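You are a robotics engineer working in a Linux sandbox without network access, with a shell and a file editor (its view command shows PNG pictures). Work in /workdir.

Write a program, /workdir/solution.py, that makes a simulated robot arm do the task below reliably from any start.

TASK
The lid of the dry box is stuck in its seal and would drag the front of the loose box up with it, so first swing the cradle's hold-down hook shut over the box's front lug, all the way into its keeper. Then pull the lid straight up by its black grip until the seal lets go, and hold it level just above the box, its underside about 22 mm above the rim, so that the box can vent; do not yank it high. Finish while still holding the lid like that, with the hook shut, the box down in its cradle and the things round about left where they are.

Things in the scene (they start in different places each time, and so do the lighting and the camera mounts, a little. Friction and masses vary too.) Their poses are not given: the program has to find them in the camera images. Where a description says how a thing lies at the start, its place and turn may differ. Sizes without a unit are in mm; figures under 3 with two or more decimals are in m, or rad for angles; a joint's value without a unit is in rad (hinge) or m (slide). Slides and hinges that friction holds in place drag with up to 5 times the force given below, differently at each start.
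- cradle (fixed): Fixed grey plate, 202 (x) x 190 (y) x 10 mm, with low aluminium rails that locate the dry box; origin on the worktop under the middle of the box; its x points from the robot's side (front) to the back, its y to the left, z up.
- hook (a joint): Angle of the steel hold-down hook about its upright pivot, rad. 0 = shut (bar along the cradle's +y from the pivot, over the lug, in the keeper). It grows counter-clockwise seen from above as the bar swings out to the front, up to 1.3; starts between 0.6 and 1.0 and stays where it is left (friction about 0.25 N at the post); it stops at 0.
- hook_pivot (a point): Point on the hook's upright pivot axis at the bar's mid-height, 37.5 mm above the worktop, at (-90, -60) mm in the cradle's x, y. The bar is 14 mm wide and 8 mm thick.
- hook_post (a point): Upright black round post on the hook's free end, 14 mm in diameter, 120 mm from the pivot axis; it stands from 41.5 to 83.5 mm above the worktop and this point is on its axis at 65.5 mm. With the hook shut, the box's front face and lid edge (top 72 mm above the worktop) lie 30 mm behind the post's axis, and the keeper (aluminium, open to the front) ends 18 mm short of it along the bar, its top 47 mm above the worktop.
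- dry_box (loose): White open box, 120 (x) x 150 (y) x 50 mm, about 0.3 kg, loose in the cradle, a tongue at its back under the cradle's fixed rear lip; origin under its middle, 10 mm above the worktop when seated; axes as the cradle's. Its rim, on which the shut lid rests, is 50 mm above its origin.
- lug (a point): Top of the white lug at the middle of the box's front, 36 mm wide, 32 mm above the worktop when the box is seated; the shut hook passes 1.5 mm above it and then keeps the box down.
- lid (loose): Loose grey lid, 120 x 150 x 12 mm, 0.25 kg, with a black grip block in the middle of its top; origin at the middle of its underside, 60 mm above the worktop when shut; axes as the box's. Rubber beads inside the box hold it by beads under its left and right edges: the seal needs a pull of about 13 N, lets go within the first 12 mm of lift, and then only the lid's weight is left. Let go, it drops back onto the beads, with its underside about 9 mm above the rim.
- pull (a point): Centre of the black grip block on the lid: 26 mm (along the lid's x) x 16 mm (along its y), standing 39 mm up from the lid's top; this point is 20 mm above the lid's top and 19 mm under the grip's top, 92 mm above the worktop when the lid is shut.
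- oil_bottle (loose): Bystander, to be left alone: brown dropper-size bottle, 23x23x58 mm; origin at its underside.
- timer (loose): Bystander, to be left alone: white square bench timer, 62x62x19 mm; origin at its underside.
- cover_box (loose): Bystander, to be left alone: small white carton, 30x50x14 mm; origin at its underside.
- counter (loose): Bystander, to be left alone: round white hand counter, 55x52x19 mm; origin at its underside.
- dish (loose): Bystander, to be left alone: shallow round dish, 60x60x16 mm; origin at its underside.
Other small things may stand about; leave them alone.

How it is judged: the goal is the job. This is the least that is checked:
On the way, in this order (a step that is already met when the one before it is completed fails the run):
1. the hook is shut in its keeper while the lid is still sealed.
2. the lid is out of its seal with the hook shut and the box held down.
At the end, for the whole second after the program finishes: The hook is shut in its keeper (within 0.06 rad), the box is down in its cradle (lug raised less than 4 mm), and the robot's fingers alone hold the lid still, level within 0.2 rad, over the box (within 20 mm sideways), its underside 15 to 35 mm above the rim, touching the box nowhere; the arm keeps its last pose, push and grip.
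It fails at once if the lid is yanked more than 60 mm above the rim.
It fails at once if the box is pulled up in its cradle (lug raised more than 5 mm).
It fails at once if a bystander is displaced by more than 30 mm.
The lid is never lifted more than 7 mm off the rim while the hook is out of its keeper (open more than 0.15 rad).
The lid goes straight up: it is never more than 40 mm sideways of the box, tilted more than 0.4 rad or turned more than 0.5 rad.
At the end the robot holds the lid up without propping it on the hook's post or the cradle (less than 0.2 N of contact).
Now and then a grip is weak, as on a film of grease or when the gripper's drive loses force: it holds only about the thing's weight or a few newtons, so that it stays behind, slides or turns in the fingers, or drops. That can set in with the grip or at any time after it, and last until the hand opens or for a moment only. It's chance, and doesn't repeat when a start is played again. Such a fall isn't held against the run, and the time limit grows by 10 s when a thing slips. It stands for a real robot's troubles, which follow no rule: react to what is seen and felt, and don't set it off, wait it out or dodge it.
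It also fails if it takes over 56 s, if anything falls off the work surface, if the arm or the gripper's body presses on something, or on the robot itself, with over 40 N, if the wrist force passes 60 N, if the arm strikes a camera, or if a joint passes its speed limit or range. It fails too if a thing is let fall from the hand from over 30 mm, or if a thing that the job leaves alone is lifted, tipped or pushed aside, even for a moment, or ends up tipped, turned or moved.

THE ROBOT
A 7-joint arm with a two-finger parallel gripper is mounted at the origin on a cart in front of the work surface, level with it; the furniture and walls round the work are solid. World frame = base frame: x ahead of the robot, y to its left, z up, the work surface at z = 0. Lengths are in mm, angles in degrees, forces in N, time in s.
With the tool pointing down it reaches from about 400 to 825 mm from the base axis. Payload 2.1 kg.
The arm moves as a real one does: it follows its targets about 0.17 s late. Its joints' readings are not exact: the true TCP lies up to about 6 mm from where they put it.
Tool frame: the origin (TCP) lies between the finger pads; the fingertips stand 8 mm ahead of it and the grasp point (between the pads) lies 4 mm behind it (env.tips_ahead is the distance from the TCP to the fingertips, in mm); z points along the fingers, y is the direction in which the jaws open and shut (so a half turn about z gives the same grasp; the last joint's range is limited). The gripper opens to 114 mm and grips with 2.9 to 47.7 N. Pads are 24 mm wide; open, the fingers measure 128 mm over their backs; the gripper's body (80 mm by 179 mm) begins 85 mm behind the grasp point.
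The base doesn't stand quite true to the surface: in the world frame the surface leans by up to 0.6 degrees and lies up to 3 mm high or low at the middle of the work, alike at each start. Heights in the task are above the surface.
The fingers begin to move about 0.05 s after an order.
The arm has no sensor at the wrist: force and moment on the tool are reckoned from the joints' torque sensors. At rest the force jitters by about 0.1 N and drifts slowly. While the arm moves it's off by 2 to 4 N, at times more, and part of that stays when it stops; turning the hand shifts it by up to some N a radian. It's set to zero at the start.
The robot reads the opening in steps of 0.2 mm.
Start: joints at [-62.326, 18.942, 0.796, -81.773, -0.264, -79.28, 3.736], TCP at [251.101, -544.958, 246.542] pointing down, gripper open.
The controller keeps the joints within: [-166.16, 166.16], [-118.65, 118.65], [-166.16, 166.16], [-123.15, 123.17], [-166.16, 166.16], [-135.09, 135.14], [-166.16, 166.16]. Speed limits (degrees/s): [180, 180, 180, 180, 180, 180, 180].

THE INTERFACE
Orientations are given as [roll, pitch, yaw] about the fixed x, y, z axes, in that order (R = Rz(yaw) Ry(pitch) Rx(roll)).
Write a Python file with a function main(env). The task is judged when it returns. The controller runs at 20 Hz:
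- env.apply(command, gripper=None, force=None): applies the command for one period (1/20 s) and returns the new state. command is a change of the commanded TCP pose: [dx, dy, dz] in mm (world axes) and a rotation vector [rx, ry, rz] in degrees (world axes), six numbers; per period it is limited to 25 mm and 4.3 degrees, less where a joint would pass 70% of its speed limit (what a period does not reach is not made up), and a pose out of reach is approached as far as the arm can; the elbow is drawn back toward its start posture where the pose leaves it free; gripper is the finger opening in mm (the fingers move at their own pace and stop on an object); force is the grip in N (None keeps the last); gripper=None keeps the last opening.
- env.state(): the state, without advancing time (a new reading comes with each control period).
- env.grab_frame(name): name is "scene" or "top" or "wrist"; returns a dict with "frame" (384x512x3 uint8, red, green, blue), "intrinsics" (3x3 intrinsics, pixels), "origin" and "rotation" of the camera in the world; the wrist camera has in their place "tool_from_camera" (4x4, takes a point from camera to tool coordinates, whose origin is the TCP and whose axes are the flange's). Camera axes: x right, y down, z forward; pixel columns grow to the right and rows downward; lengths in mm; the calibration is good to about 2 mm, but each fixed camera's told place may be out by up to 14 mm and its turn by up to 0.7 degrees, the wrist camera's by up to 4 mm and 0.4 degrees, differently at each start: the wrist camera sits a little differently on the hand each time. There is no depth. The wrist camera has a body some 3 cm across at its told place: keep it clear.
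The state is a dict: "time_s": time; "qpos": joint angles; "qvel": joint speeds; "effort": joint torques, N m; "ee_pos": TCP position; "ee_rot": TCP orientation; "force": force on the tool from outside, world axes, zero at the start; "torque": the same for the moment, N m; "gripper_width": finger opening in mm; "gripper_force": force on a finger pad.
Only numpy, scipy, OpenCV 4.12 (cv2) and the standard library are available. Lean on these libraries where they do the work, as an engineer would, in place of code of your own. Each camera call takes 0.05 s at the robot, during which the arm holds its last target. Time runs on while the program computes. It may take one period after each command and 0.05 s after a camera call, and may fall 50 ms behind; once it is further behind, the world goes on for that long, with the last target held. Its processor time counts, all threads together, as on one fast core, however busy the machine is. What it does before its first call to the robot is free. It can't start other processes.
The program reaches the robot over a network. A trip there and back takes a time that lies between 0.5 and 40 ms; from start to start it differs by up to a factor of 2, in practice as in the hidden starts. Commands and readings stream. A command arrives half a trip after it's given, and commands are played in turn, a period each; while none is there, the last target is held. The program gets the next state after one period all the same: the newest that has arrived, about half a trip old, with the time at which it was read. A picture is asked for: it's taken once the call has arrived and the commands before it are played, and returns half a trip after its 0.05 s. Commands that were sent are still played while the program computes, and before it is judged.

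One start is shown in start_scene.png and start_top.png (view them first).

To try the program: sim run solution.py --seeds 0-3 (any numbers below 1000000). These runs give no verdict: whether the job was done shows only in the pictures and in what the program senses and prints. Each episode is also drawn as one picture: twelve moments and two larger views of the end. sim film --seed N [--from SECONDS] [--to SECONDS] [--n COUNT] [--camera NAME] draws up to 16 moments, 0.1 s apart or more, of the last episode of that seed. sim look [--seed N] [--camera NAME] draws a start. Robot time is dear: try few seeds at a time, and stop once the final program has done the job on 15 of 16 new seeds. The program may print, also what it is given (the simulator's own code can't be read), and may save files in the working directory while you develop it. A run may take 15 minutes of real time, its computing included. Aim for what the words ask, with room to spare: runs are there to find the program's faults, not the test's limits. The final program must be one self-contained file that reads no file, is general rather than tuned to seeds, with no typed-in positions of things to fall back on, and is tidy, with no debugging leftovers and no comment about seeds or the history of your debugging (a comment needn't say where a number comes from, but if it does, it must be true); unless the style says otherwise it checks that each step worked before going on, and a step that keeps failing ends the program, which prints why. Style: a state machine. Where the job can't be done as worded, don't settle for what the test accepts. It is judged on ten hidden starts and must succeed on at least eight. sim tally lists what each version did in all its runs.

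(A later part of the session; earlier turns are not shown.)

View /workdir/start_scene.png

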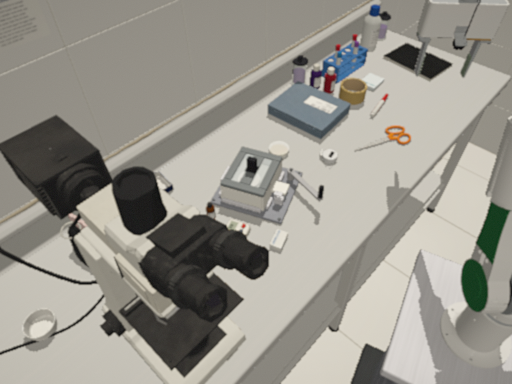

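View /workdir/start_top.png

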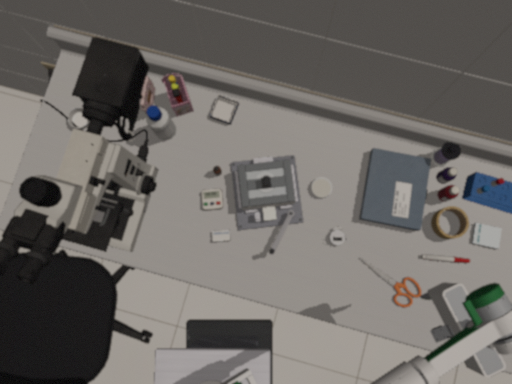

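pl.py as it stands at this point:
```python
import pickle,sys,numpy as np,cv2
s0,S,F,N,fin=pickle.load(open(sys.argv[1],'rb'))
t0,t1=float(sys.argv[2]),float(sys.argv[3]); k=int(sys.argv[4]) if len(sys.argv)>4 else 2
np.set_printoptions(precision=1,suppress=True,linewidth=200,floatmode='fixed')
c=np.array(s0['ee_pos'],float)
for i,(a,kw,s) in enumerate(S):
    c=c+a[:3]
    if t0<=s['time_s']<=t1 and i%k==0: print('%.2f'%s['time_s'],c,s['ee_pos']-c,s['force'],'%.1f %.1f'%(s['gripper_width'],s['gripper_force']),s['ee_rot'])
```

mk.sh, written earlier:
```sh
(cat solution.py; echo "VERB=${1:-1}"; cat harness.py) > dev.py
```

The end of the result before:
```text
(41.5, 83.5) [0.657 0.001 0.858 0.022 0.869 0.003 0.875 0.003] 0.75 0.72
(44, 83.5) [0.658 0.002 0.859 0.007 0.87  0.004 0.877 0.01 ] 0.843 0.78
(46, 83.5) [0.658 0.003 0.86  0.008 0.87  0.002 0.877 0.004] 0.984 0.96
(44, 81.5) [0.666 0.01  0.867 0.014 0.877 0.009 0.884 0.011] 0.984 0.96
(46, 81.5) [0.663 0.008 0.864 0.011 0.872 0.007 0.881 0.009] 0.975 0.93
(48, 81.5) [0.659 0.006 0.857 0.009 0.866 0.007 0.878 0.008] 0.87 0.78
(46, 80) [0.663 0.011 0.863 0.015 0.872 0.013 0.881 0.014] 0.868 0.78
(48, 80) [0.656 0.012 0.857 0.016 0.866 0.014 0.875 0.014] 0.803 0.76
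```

```bash
cd /workdir; sed -i 's/^POST_Z = .*/POST_Z = (46.0, 83.5)            # the part of the post that shows black/' solution.py; sh mk.sh; sim run dev.py --seeds 11;  sim run dev.py --seeds 28
```

```text
seed 11: ran (23.57 s)
  peaks (forces smoothed over 0.04 s; joint_speed as a share of its limit): {'wrist_N': 16.94, 'joint_speed': 0.32}
  printed:
       search 0.93 [ 556.5 -148.    60. ] -18.0
       fit 3 t=0.2 sup 0.95 [-4.66  1.26  2.42] [ 248.96 -541.03  243.99] [-179.94   -0.    -65.24]
       fit 3 t=3.5 sup 0.94 [-0.03 -0.03  0.1 ] [ 507.68 -132.83  240.06] [179.93  -0.01 -18.04]
       search 0.92 [ 570.5 -152.    60. ] -18.0
       fit 6 t=3.7 sup 1.00 [ 1.35  0.62 -1.64] [ 571.97 -151.83   58.36] [ -0.01   0.   -17.03]
       fit 6 t=5.8 sup 1.00 [0.58 0.42 0.12] [ 572.65 -151.59   58.48] [ -0.02   0.   -17.04]
       fit 2 t=5.8 sup 1.00 [-0.34  0.78] [428.36 -68.78  -1.52] [0. 0. 0.]
    [  5.8 s] hook at 0.640 rad
       fit 6 t=15.7 sup 1.00 [-0.06  0.02  0.01] [ 572.59 -151.55   58.49] [ -0.03   0.   -17.04]
       fit 2 t=15.7 sup 1.00 [-0.31  0.4 ] [503.81 -67.42  -1.51] [0. 0. 0.]
    [ 15.7 s] hook at 0.003 rad
       fit 6 t=16.9 sup 1.00 [0.09 0.87 0.35] [ 572.94 -150.75   58.84] [ -0.37   0.29 -17.28]
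       fit 6 t=18.2 sup 1.00 [0.1  0.03 0.18] [ 573.04 -150.75   59.02] [ -1.41   0.19 -16.83]
       fit 6 t=19.6 sup 0.99 [0.03 0.26 0.2 ] [ 573.15 -150.5    59.22] [ -0.9    0.18 -17.07]
       fit 6 t=21.8 sup 0.98 [-0.04  0.06 -0.03] [ 573.8  -150.11   81.31] [ -0.66   0.09 -17.15]
       fit 6 t=22.1 sup 0.98 [ 0.02  0.09 -0.06] [ 573.82 -150.16   81.38] [ -0.67   0.1  -17.14]
    [ 22.1 s] done: holding the lid 22.4 mm above the rim, tilted 0.012 rad
       start [ 252.36 -544.57  246.37] [ 331.54 -418.3   245.7 ] q4 min -117.6 q7 -27.0 13.0
       log d/r_217763939.pkl
seed 11 drawn, picture: /workdir/pics/film_7_11.png
1 run
seed 28: ran (23.18 s)
  peaks (forces smoothed over 0.04 s; joint_speed as a share of its limit): {'wrist_N': 15.94, 'joint_speed': 0.33}
  printed:
       search 0.82 [572.5 -96.   60. ] -18.0
       fit 3 t=0.2 sup 0.91 [ 0.71 -1.77  2.1 ] [ 253.95 -544.64  244.31] [-179.94   -0.    -65.24]
       fit 3 t=3.7 sup 0.92 [-0.06 -0.05  0.26] [523.66 -80.82 239.91] [179.93  -0.01 -18.04]
       search 0.87 [ 572.5 -118.    60. ] -18.0
       fit 6 t=3.9 sup 1.00 [ 0.64 -0.02 -2.21] [ 573.1  -118.21   57.79] [ -0.     0.   -16.92]
       fit 6 t=6.0 sup 0.96 [0.14 0.28 0.25] [ 573.31 -117.98   58.05] [ -0.01  -0.   -16.88]
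       fit 2 t=6.0 sup 1.00 [-0.98  0.25] [429.29 -35.69  -1.95] [0. 0. 0.]
    [  6.0 s] hook at 0.637 rad
       fit 6 t=16.0 sup 0.98 [0.08 0.17 0.03] [ 573.44 -117.84   58.07] [ -0.01  -0.01 -16.88]
       fit 2 t=16.0 sup 1.00 [-0.22  0.35] [504.52 -33.95  -1.93] [0. 0. 0.]
    [ 16.0 s] hook at 0.003 rad
       fit 6 t=17.2 sup 1.00 [-0.09  0.46  0.24] [ 573.49 -117.38   58.31] [ -0.43   0.24 -16.93]
       fit 6 t=18.5 sup 0.93 [-0.27  0.05 -0.11] [ 573.25 -117.25   58.21] [ -0.44  -0.18 -16.86]
       fit 6 t=19.2 sup 0.95 [ 0.03 -0.32  0.3 ] [ 573.18 -117.57   58.51] [ -0.47  -0.12 -16.91]
       fit 6 t=21.4 sup 0.97 [-0.05  0.07  0.03] [ 573.41 -117.85   80.76] [ -0.28  -0.22 -16.95]
       fit 6 t=21.7 sup 0.95 [0.03 0.07 0.04] [ 573.41 -117.84   80.88] [ -0.3   -0.22 -16.95]
    [ 21.7 s] done: holding the lid 22.7 mm above the rim, tilted 0.006 rad
       start [ 252.36 -544.58  246.38] [ 320.81 -428.46  245.92] q4 min -117.6 q7 -22.0 17.0
       log d/r_217843181.pkl
seed 28 drawn, picture: /workdir/pics/film_8_28.png
1 run
```

View /workdir/pics/film_7_11.png

```bash
cd /workdir; python3 pl.py d/r_217763939.pkl 6 15 3; cat solution.py | sed -n '/^class Robot/,$p'
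```

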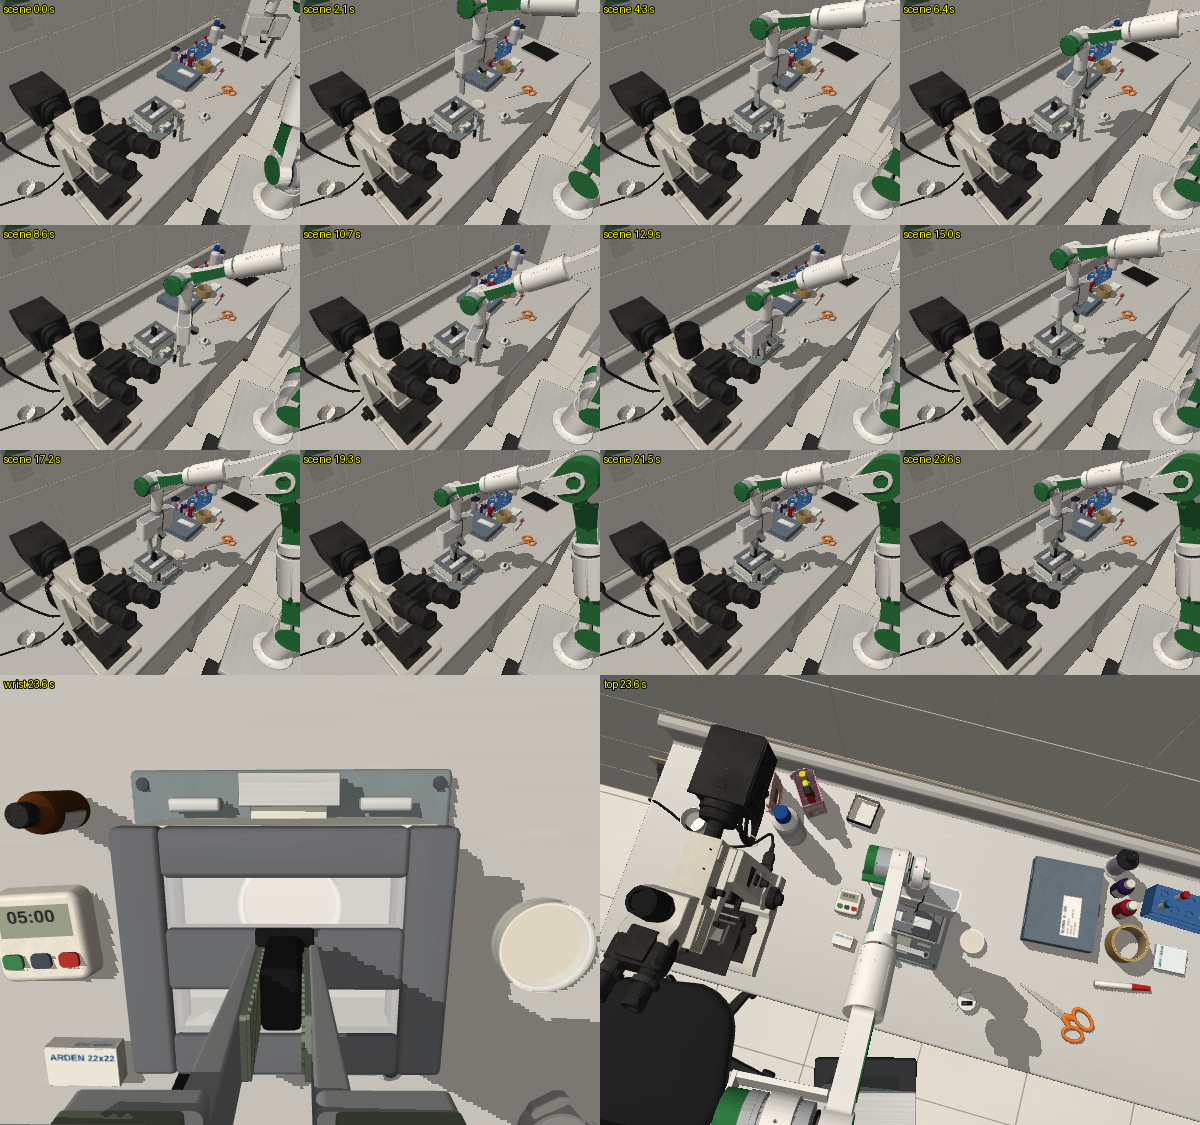

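```text
6.04 [ 486.5 -122.7  163.5] [12.8 -7.2  4.8] [ 3.0 -0.6  0.5] 95.7 0.0 [179.9  -0.1 -16.5]
6.19 [ 464.1 -111.1  155.5] [ 24.8 -13.4   8.5] [2.9 1.0 1.1] 75.5 0.0 [179.9  -0.1 -12.6]
6.34 [438.4 -97.8 146.3] [ 30.3 -17.5  10.9] [ 3.3 -0.9  0.4] 55.3 0.0 [179.9  -0.0  -5.4]
6.49 [416.0 -86.1 138.4] [ 27.9 -16.3  10.7] [2.4 0.7 0.7] 35.1 0.0 [-179.9    0.4    3.9]
6.64 [403.3 -79.5 133.8] [ 17.8 -10.2   7.1] [2.3 1.4 0.8] 14.7 0.0 [-178.8    2.7   12.6]
6.79 [402.3 -79.0 133.5] [ 6.7 -3.1  3.0] [ 3.5  0.7 -0.3] 1.0 0.0 [-177.7    4.2   18.0]
6.94 [402.3 -79.0 133.5] [ 2.1 -0.0  1.8] [4.8 2.0 0.0] 0.4 0.0 [-177.2    4.8   19.7]
7.09 [402.3 -79.0 133.5] [ 0.1 -0.1  1.0] [4.1 2.1 1.0] 0.4 0.0 [-177.1    5.0   19.8]
7.24 [402.3 -79.0 133.5] [-1.0 -1.5  0.5] [3.5 2.1 0.5] 0.4 0.0 [-177.0    5.1   19.7]
7.39 [402.3 -79.0 133.5] [-1.6 -1.0  0.0] [3.8 1.9 1.2] 0.4 0.0 [-177.0    5.2   19.7]
7.54 [402.3 -79.0 133.5] [-2.1 -0.5 -0.4] [3.8 0.8 1.1] 0.4 0.0 [-176.9    5.2   19.7]
7.69 [402.3 -79.0 133.5] [-2.5 -0.3 -0.7] [4.0 0.9 0.9] 0.4 0.0 [-176.9    5.3   19.8]
7.84 [402.3 -79.0 133.5] [-2.5 -0.2 -0.7] [4.3 0.7 0.2] 0.4 0.0 [-176.9    5.3   19.8]
7.99 [402.3 -79.0 133.5] [-1.8 -0.3 -0.2] [3.7 0.6 0.1] 0.4 0.0 [-177.0    5.2   19.8]
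8.14 [402.3 -79.0 133.5] [-1.5 -0.3  0.0] [4.0 0.6 0.0] 0.4 0.0 [-177.0    5.2   19.8]
8.29 [402.3 -79.0 130.3] [-1.5 -0.3  3.2] [4.2 0.4 0.3] 0.4 0.0 [-177.0    5.2   19.8]
8.44 [402.3 -79.0 121.8] [ 0.1 -0.5  9.8] [2.1 0.3 0.3] 0.4 0.0 [-177.0    5.0   19.7]
8.59 [402.3 -79.0 110.0] [ 0.7 -0.6 14.5] [2.9 2.0 0.8] 0.4 0.0 [-177.1    5.0   19.7]
8.74 [402.3 -79.0  96.7] [-0.3 -0.5 16.2] [2.3 0.9 0.5] 0.4 0.0 [-177.0    5.1   19.7]
8.89 [402.3 -79.0  83.7] [-0.9 -0.4 16.1] [3.3 1.4 1.6] 0.4 0.0 [-177.0    5.1   19.7]
9.04 [402.3 -79.0  72.8] [-1.1 -0.4 14.0] [3.4 0.6 1.4] 0.4 0.0 [-177.0    5.2   19.8]
9.19 [402.3 -79.0  65.9] [-1.2 -0.4  9.7] [3.3 0.7 1.4] 0.4 0.0 [-177.0    5.2   19.8]
9.34 [402.3 -79.0  64.5] [-1.3 -0.4  3.7] [3.5 1.9 1.2] 0.4 0.0 [-177.0    5.2   19.8]
9.49 [402.3 -79.0  64.5] [-1.2 -0.4  0.9] [2.7 2.0 1.1] 0.4 0.0 [-177.0    5.2   19.8]
9.64 [402.3 -79.0  64.5] [-1.2 -0.4  0.4] [3.0 1.9 1.3] 0.4 0.0 [-177.0    5.2   19.7]
9.79 [402.4 -78.9  64.5] [-1.6 -0.5  0.1] [3.0 2.2 1.8] 0.4 0.0 [-177.0    5.2   19.7]
9.94 [404.6 -77.6  64.5] [-3.8 -1.6 -0.0] [2.2 2.0 1.8] 0.4 0.0 [-177.0    5.2   19.6]
10.09 [409.2 -75.1  64.5] [-6.9 -3.0 -0.3] [2.6 1.8 1.8] 0.4 0.0 [-177.2    5.0   18.7]
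10.24 [415.6 -71.9  64.5] [-9.9 -3.9 -0.6] [3.2 1.1 2.1] 0.4 0.0 [-177.7    4.6   16.8]
10.39 [423.7 -68.6  64.5] [-13.0  -4.2  -1.0] [ 2.2  1.1 -0.6] 0.4 0.3 [-178.3    4.0   13.8]
10.54 [432.8 -65.6  64.5] [-15.1  -4.0  -1.1] [ 2.6 -0.1 -1.2] 0.4 0.2 [-179.0    3.1   10.0]
10.69 [442.5 -63.3  64.5] [-17.8  -3.3  -1.1] [ 2.1 -0.0  0.5] 0.4 0.3 [-179.5    2.1    6.1]
10.84 [452.1 -61.8  64.5] [-18.4  -2.1  -1.3] [ 1.2  0.7 -0.1] 0.4 0.2 [-179.9    1.1    2.1]
10.99 [461.1 -61.0  64.5] [-17.4  -0.9  -1.2] [1.7 0.6 0.6] 0.4 0.3 [-180.0    0.7   -1.6]
11.14 [468.8 -60.9  64.5] [-15.6   0.3  -1.2] [ 0.5  0.8 -0.3] 0.4 0.3 [180.0   0.6  -5.2]
11.29 [474.6 -61.1  64.5] [-13.4   1.2  -1.2] [1.9 0.2 0.5] 0.4 0.3 [179.9   0.6  -8.5]
11.44 [478.1 -61.4  64.5] [-9.8  1.4 -1.1] [ 0.5  0.3 -0.8] 0.4 0.3 [179.9   0.5 -11.1]
11.59 [478.8 -61.5  64.5] [-4.8  0.8 -0.5] [ 0.7  0.5 -0.8] 0.4 0.3 [179.9   0.2 -12.8]
11.74 [478.8 -61.5  64.5] [-2.5  0.4 -0.2] [ 1.3  0.6 -0.4] 0.4 0.3 [179.9   0.1 -13.4]
11.89 [479.8 -61.6  64.5] [-2.9  0.4  0.0] [1.1 0.5 0.1] 0.4 0.3 [179.9   0.1 -13.6]
12.04 [481.3 -61.7  64.5] [-3.2  0.4  0.1] [1.4 1.0 0.5] 0.4 0.3 [179.9   0.0 -14.0]
12.19 [482.8 -61.9  64.5] [-3.0  0.4  0.1] [1.2 0.3 0.4] 0.4 0.3 [179.9  -0.0 -14.6]
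12.34 [484.3 -62.1  64.5] [-2.9  0.4  0.2] [ 1.4 -0.2 -0.0] 0.4 0.3 [179.9  -0.0 -15.3]
12.49 [485.8 -62.3  64.5] [-2.9  0.4  0.2] [0.9 1.0 0.4] 0.4 0.3 [179.9  -0.0 -16.1]
12.64 [487.3 -62.7  64.5] [-2.8  0.5  0.2] [ 1.0  1.1 -0.4] 0.4 0.3 [180.0  -0.0 -16.7]
12.79 [488.7 -63.1  64.5] [-3.3  0.4  0.3] [0.5 1.5 0.7] 0.4 0.8 [180.0   0.0 -17.0]
12.94 [490.1 -63.5  64.5] [-4.6  0.9  0.2] [-2.5  4.1  3.2] 0.4 2.5 [180.0   0.2 -17.1]
13.09 [488.9 -63.2  64.5] [-3.4  0.5  0.2] [-4.4  5.2  6.2] 0.4 3.7 [180.0   0.4 -17.2]
13.24 [482.9 -61.3  64.5] [ 2.6 -1.3  0.2] [-4.9  5.0  6.1] 0.4 3.8 [180.0   0.4 -17.2]
13.39 [477.9 -59.8  64.5] [ 7.4 -3.1  0.2] [ 1.4  2.6 -0.3] 0.4 0.5 [180.0  -0.1 -17.3]
13.54 [477.4 -59.7  64.5] [ 3.7 -4.7  0.1] [2.3 1.0 0.5] 0.4 0.0 [179.9  -0.3 -17.4]
13.69 [477.4 -59.7  75.3] [ -0.8  -2.8 -10.2] [ 2.4 -0.7 -0.4] 0.4 0.0 [179.9   0.0 -17.3]
13.84 [477.4 -59.7  99.0] [ -2.9  -1.3 -26.2] [ 2.0  0.1 -1.8] 0.4 0.0 [179.9   0.1 -17.2]
13.99 [477.4 -59.7 122.7] [ -2.5  -0.3 -29.2] [ 2.0 -0.0  0.0] 0.4 0.0 [179.9   0.1 -17.1]
14.14 [477.4 -59.7 133.5] [ -0.8  -0.1 -17.3] [ 1.9 -0.2  0.2] 0.4 0.0 [180.0  -0.2 -17.1]
14.29 [479.5 -65.7 136.5] [-3.0  5.8 -6.9] [1.1 0.9 0.6] 5.9 0.0 [180.0  -0.1 -17.1]
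14.44 [487.6 -89.9 148.6] [-10.7  27.5 -12.4] [ 1.5  1.3 -0.1] 25.1 0.0 [179.9   0.2 -16.7]
14.59 [ 496.6 -116.8  162.1] [-12.0  32.8 -14.1] [2.0 1.5 0.3] 45.3 0.0 [179.9   0.0 -16.8]
14.74 [ 500.9 -129.6  168.5] [-7.1 18.7 -8.1] [1.4 1.7 0.6] 65.5 0.0 [179.9  -0.2 -17.1]
14.89 [ 500.9 -129.6  168.5] [-2.8  1.0 -0.9] [1.4 1.1 0.8] 85.7 0.0 [179.9  -0.3 -17.4]
class Robot:
    """The arm, with its tool pointing down, and its cameras. A pose is (x, y, z, yaw)."""

    def __init__(self, env):
        self.env = env
        self.state = env.state()
        self.commanded = self.tool
        self.goal = self.pose
        self.camera_shift = np.zeros(3)    # correction of the wrist camera's place on the hand

    @property
    def tool(self):
        return frame_from_degrees(self.state["ee_pos"], self.state["ee_rot"])

    @property
    def pose(self):
        return np.r_[self.state["ee_pos"], yaw_of(self.tool)]

    @property
    def force(self):
        return np.array(self.state["force"], float)

    def step(self, goal, **gripper):
        """Command one period toward `goal`, within the controller's limits for a period."""
        self.goal = np.array(goal, float)
        x, y, _, yaw = self.goal
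        lean = LEAN_PER_MM * max(0.0, LEAN_WITHIN - np.hypot(x, y))
        attitude = (Rotation.from_rotvec(lean * heading(np.arctan2(y, x) + np.pi / 2))
                    * Rotation.from_euler("xyz", (np.pi, 0.0, yaw)))
        commanded = Rotation.from_matrix(self.commanded[:3, :3])
        shift = self.goal[:3] - self.commanded[:3, 3]
        turn = (attitude * commanded.inv()).as_rotvec()
        excess = max(1.0, np.linalg.norm(shift) / MAX_STEP[0], np.linalg.norm(turn) / MAX_STEP[1])
        shift, turn = shift / excess, turn / excess
        self.state = self.env.apply(np.r_[shift, np.degrees(turn)], **gripper)
        self.commanded = frame_of(self.commanded[:3, 3] + shift,
                                  Rotation.from_rotvec(turn) * commanded)

    def wait(self, seconds):
        for _ in range(round(seconds / PERIOD)):
            self.step(self.goal)

    def follow(self, path, seconds, stop=None):
        """Run smoothly along path(0..1). Returns False if `stop()` ended the move early."""
        for t in np.linspace(0.0, 1.0, int(seconds / PERIOD) + 2)[1:]:
            self.step(path(t * t * (3 - 2 * t)))
            if stop is not None and stop():
                return False
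        return True

    def move(self, position, yaw=None, speed=200.0, stop=None):
        start = self.goal
        change = np.r_[position, start[3] if yaw is None else yaw] - start
        seconds = max(0.4, np.linalg.norm(change[:3]) / speed, abs(change[3]) / 0.8)
        return self.follow(lambda share: start + share * change, seconds, stop)

    def settle(self):
        """Wait, for 1.2 s at most, until the TCP rests near the goal."""
        trail = []
        for _ in range(round(1.2 / PERIOD)):
            self.step(self.goal)
            trail.append(self.pose[:3])
            if (len(trail) > 4 and np.ptp(trail[-4:], axis=0).max() < 0.3
                    and np.linalg.norm(self.goal[:3] - trail[-1]) < 2.5):
                break

    def order_fingers(self, width, force=None):
        self.step(self.goal, gripper=width, force=force)

    def await_fingers(self):
        self.wait(0.15)
        for _ in range(40):
            width = self.state["gripper_width"]
            self.wait(0.1)
            if abs(self.state["gripper_width"] - width) < 0.3:
                break

    def force_guard(self, direction, limit):
        """A stop condition: the force along `direction` has grown by `limit` since now."""
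        baseline = self.force
        return lambda: (self.force - baseline) @ direction > limit

    def top_view(self):
        picture = self.env.grab_frame("top")
        return View(picture, frame_from_degrees(picture["origin"], picture["rotation"]))

    def wrist_view(self):
        picture = self.env.grab_frame("wrist")
        self.step(self.goal)
        mount = np.array(picture["tool_from_camera"], float)
        mount[:3, 3] += self.camera_shift
        view = View(picture, self.tool @ mount)
        half, tip = self.state["gripper_width"] / 2, self.env.tips_ahead
        across = (-PAD_HALF - 2, PAD_HALF + 2)
        for side in (-1, 1):
            finger = block(across, (side * (half - 1), side * (half + 12)), (tip + 1, -90))
            carriage = block(across, (side * half, side * (half + 30)), (-75, -90))
            for part in (finger, carriage):
                view.hidden |= view.silhouette(transform(self.tool, part))
        return view

    def calibrate_wrist_camera(self):
        """Shift the camera so that the open fingers appear where they are. True if they fit."""
        view, tool = self.wrist_view(), self.tool
        edges = finger_edges(self.state["gripper_width"], self.env.tips_ahead)
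        shift, support = fit_edges(view, edges, lambda p: tool @ level_frame(p, 0.0), (4, 4, 2),
                                   np.zeros_like(view.hidden), (13, 8, 4, 2))
        if support < 0.6:
            return False
        self.camera_shift -= shift
        return True


# ----------------------------------------------------------------------- state machine

class Job:
    """Each state is a method that returns the next state (None when done) or raises StepFailed."""

    def __init__(self, env):
        self.robot = Robot(env)
        self.cradle = None       # frames in the world
        self.lid = None
        self.hook_angle = None
        self.lid_in_hand = None  # the lid's frame in the tool's when the fingers closed
        self.shut_lid = None     # the sealed lid's frame, as seen from the first grasp pose
        self.pushes = 0

    def run(self):
        failures = Counter()
        state = self.locate
        while state is not None:
            try:
                state = state()
            except StepFailed as failure:
                name = state.__name__
                failures[name] += 1
                self.say(f"{name}: {failure}")
                if failures[name] >= MAX_TRIES:
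                    self.say(f"giving up: {name} failed {MAX_TRIES} times")
                    return
                state = failure.retry

    def say(self, text):
        print(f"[{self.robot.state['time_s']:5.1f} s] {text}")

    def look_from(self, point, speed):
        """Bring the open hand, square to the cradle, to a point in the cradle's frame."""
        self.robot.order_fingers(WIDE_OPEN)
        self.robot.move(transform(self.cradle, point), yaw_of(self.cradle), speed)
        self.robot.await_fingers()
        self.robot.settle()

    def rise_clear(self):
        rise = self.cradle[2, 3] + CLEAR_HEIGHT - self.robot.goal[2]
        if rise > 0.0:
            self.robot.move(self.robot.goal[:3] + rise * UP, speed=120.0)

    def place_cradle_under(self, shut_lid):
        self.lid = shut_lid
        self.cradle = level_frame(shut_lid[:3, 3] - RIM_HEIGHT * UP, yaw_of(shut_lid))

    def see_lid(self, guesses, tilt_spread, retry):
        """Measure the lid with the wrist camera, from the first guess that fits well."""
        view = self.robot.wrist_view()
        fits = []
        for guess in guesses:
            fits.append(fit_lid(view, guess, tilt_spread))
            if fits[-1][1] > 0.85:
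                break
        lid, support = max(fits, key=lambda fit: fit[1])
        if support < 0.6:
            raise StepFailed("the wrist camera does not find the lid", retry)
        self.lid = lid
        return view

    def resting_poses(self):
        """Guesses at the frame of the lid lying on the box, sealed or not."""
        return [self.cradle @ level_frame((RIM_HEIGHT + gap) * UP, 0.0) for gap in (0.0, BEAD_GAP)]

    @property
    def gap(self):
        """The height of the lid's underside above the rim, as last seen."""
        return self.lid[2, 3] - self.shut_lid[2, 3]

    def check_grip_force(self):
        force = self.robot.state["gripper_force"]
        if force < WEAK_GRIP:
            raise StepFailed(f"the fingers grip with only {force:.1f} N", self.release_lid)

    def check_held_lid(self):
        """Measure the lid, and check that it is level and still where it was in the fingers."""
        robot = self.robot
        self.see_lid([robot.tool @ self.lid_in_hand] + self.resting_poses(), 0.1, self.release_lid)
        grip = GRASP_HEIGHT * UP
        slip = transform(self.lid, grip) - transform(robot.tool @ self.lid_in_hand, grip)
        if np.linalg.norm(slip) > 4.0:
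            raise StepFailed(f"the lid slipped {np.linalg.norm(slip):.0f} mm", self.release_lid)
        if tilt_of(self.lid) > 0.1:
            raise StepFailed(f"the lid is tilted {tilt_of(self.lid):.2f} rad", self.release_lid)
        self.check_grip_force()

    # The states.

    def locate(self):
        """Find the lid roughly in the top camera's picture."""
        view = self.robot.top_view()
        lid, score = search_lid(view, (np.mean(REACH), 0.0), 500.0, 4.0,
                                np.radians(np.arange(-60, 61, 6)))
        if score < 0.5:
            raise StepFailed("the top camera does not find the lid", self.locate)
        self.place_cradle_under(lid)
        return self.survey

    def survey(self):
        """From high above the cradle, correct the wrist camera and find the lid with it."""
        robot = self.robot
        calibrated = robot.calibrate_wrist_camera()
        self.look_from(FAR_LOOK, speed=250.0)
        if not (robot.calibrate_wrist_camera() or calibrated):
            raise StepFailed("the wrist camera does not find the fingers", self.survey)
        yaws = yaw_of(self.cradle) + np.radians(np.arange(-12, 13, 3))
        rough, _ = search_lid(robot.wrist_view(), self.lid[:2, 3], 120.0, 2.0, yaws)
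        self.see_lid([rough], 0.002, self.survey)
        self.place_cradle_under(self.lid)
        return self.inspect_hook

    def inspect_hook(self):
        """From close above, measure the cradle and the hook's angle."""
        self.look_from(NEAR_LOOK, speed=150.0)
        view = self.see_lid([self.lid], 0.002, self.survey)
        self.place_cradle_under(self.lid)
        self.hook_angle = measure_hook(view, self.cradle)
        if self.hook_angle is None:
            raise StepFailed("the wrist camera does not find the hook's post", self.inspect_hook)
        self.say(f"hook at {self.hook_angle:.3f} rad")
        if self.hook_angle < HOOK_SHUT:
            return self.grasp_lid
        if self.pushes:
            raise StepFailed("the hook is not shut", self.shut_hook)
        return self.shut_hook

    def shut_hook(self):
        """Push the post round with the side of the closed fingers until the hook stops."""
        robot = self.robot

        def pusher(angle, gap=0.0, height=PUSH_HEIGHT):
            """The pose that has the fingers `gap` behind the post of a hook at `angle`."""
            point = post_foot(angle) - (PAD_HALF + POST_RADIUS + gap) * heading(angle)
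            return np.r_[transform(self.cradle, point + height * UP), yaw_of(self.cradle) + angle]

        start, run_up = self.hook_angle, 9.0
        robot.order_fingers(0.0, force=10.0)
        above = pusher(start, run_up, CLEAR_HEIGHT)
        robot.move(above[:3], above[3])
        robot.await_fingers()
        robot.settle()
        if not robot.move(pusher(start, run_up)[:3], speed=60.0, stop=robot.force_guard(UP, 12.0)):
            self.rise_clear()
            raise StepFailed("the fingers landed on something", self.inspect_hook)
        robot.settle()

        self.pushes += 1
        nearly = min(start, 0.06)
        robot.follow(lambda u: pusher(start + u * (nearly - start), run_up * (1 - u)),
                     0.5 + 2.0 * start)
        robot.wait(0.2)
        at_stop = robot.force_guard(-heading(yaw_of(self.cradle)), 5.0)
        for travel in np.arange(-HOOK_LENGTH * nearly, 9.0, 0.5):
            robot.step(pusher(max(-travel, 0.0) / HOOK_LENGTH, -max(travel, 0.0)))
            if travel > 0.0 and at_stop():
                break
        robot.move(pusher(0.0, run_up)[:3])
        robot.wait(0.1)
        self.rise_clear()
        return self.inspect_hook

    def grasp_lid(self):
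        """Centre the fingers on the black grip and close them."""
        robot = self.robot

        def grasp_point():
            return transform(self.lid, GRASP_HEIGHT * UP)

        robot.order_fingers(GRASP_OPEN, force=GRIP_FORCE)
        self.rise_clear()
        robot.move(np.r_[grasp_point()[:2], self.cradle[2, 3] + CLEAR_HEIGHT], yaw_of(self.lid))
        robot.settle()
        self.see_lid([self.lid] + self.resting_poses(), 0.03, self.grasp_lid)
        if not robot.move(grasp_point(), yaw_of(self.lid), 60.0, robot.force_guard(UP, 12.0)):
            raise StepFailed("the fingers landed on something", self.grasp_lid)
        robot.settle()
        self.see_lid([self.lid], 0.03, self.grasp_lid)
        if self.shut_lid is None:
            self.shut_lid = self.lid
        miss = grasp_point() - robot.pose[:3]
        if abs(miss @ self.lid[:3, 1]) > 1.0 or np.linalg.norm(miss) > 2.5:
            robot.move(robot.goal[:3] + miss, speed=30.0)
            robot.settle()

        robot.order_fingers(0.0, force=GRIP_FORCE)
        robot.await_fingers()
        width = robot.state["gripper_width"]
        if abs(width - 2 * GRIP_HALF_WIDTH) > 4.0:
            raise StepFailed(f"the fingers closed to {width:.1f} mm", self.release_lid)
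        self.see_lid([self.lid], 0.03, self.release_lid)
        self.check_grip_force()
        self.lid_in_hand = np.linalg.inv(robot.tool) @ self.lid
        return self.pull_lid

    def pull_lid(self):
        """Pull straight up, through the seal, to the venting gap."""
        robot = self.robot
        start = robot.goal[:3]
        if not robot.move(start + (VENT_GAP - self.gap) * UP, speed=12.0,
                          stop=robot.force_guard(-UP, 35.0)):
            robot.move(start, speed=20.0)
            raise StepFailed("the lid does not come free", self.release_lid)
        robot.settle()
        return self.hold_lid

    def hold_lid(self):
        """Check that the lid came along and hangs level and still, and centre it at the gap."""
        robot = self.robot
        target = self.shut_lid[:3, 3] + VENT_GAP * UP
        for _ in range(MAX_TRIES):
            self.check_held_lid()
            before = self.lid[:3, 3]
            miss = target - before
            if abs(miss[2]) > 2.0 or np.hypot(miss[0], miss[1]) > 4.0:
                robot.move(robot.goal[:3] + miss, speed=12.0)
                robot.settle()
                continue
            robot.wait(0.2)
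            self.check_held_lid()
            if np.linalg.norm(self.lid[:3, 3] - before) < 0.7:
                self.say(f"done: holding the lid {self.gap:.1f} mm above the rim, "
                         f"tilted {tilt_of(self.lid):.3f} rad")
                return None
        raise StepFailed("the lid does not stay still", self.release_lid)

    def release_lid(self):
        """Lower the lid to the beads if it is still aloft, and let go so as to grasp it afresh."""
        robot = self.robot
        if self.gap > SET_DOWN_GAP:
            robot.move(robot.goal[:3] - (self.gap - SET_DOWN_GAP) * UP, speed=20.0,
                       stop=robot.force_guard(UP, 6.0))
            robot.wait(0.2)
        robot.order_fingers(GRASP_OPEN)
        robot.await_fingers()
        return self.grasp_lid


def main(env):
    Job(env).run()
```

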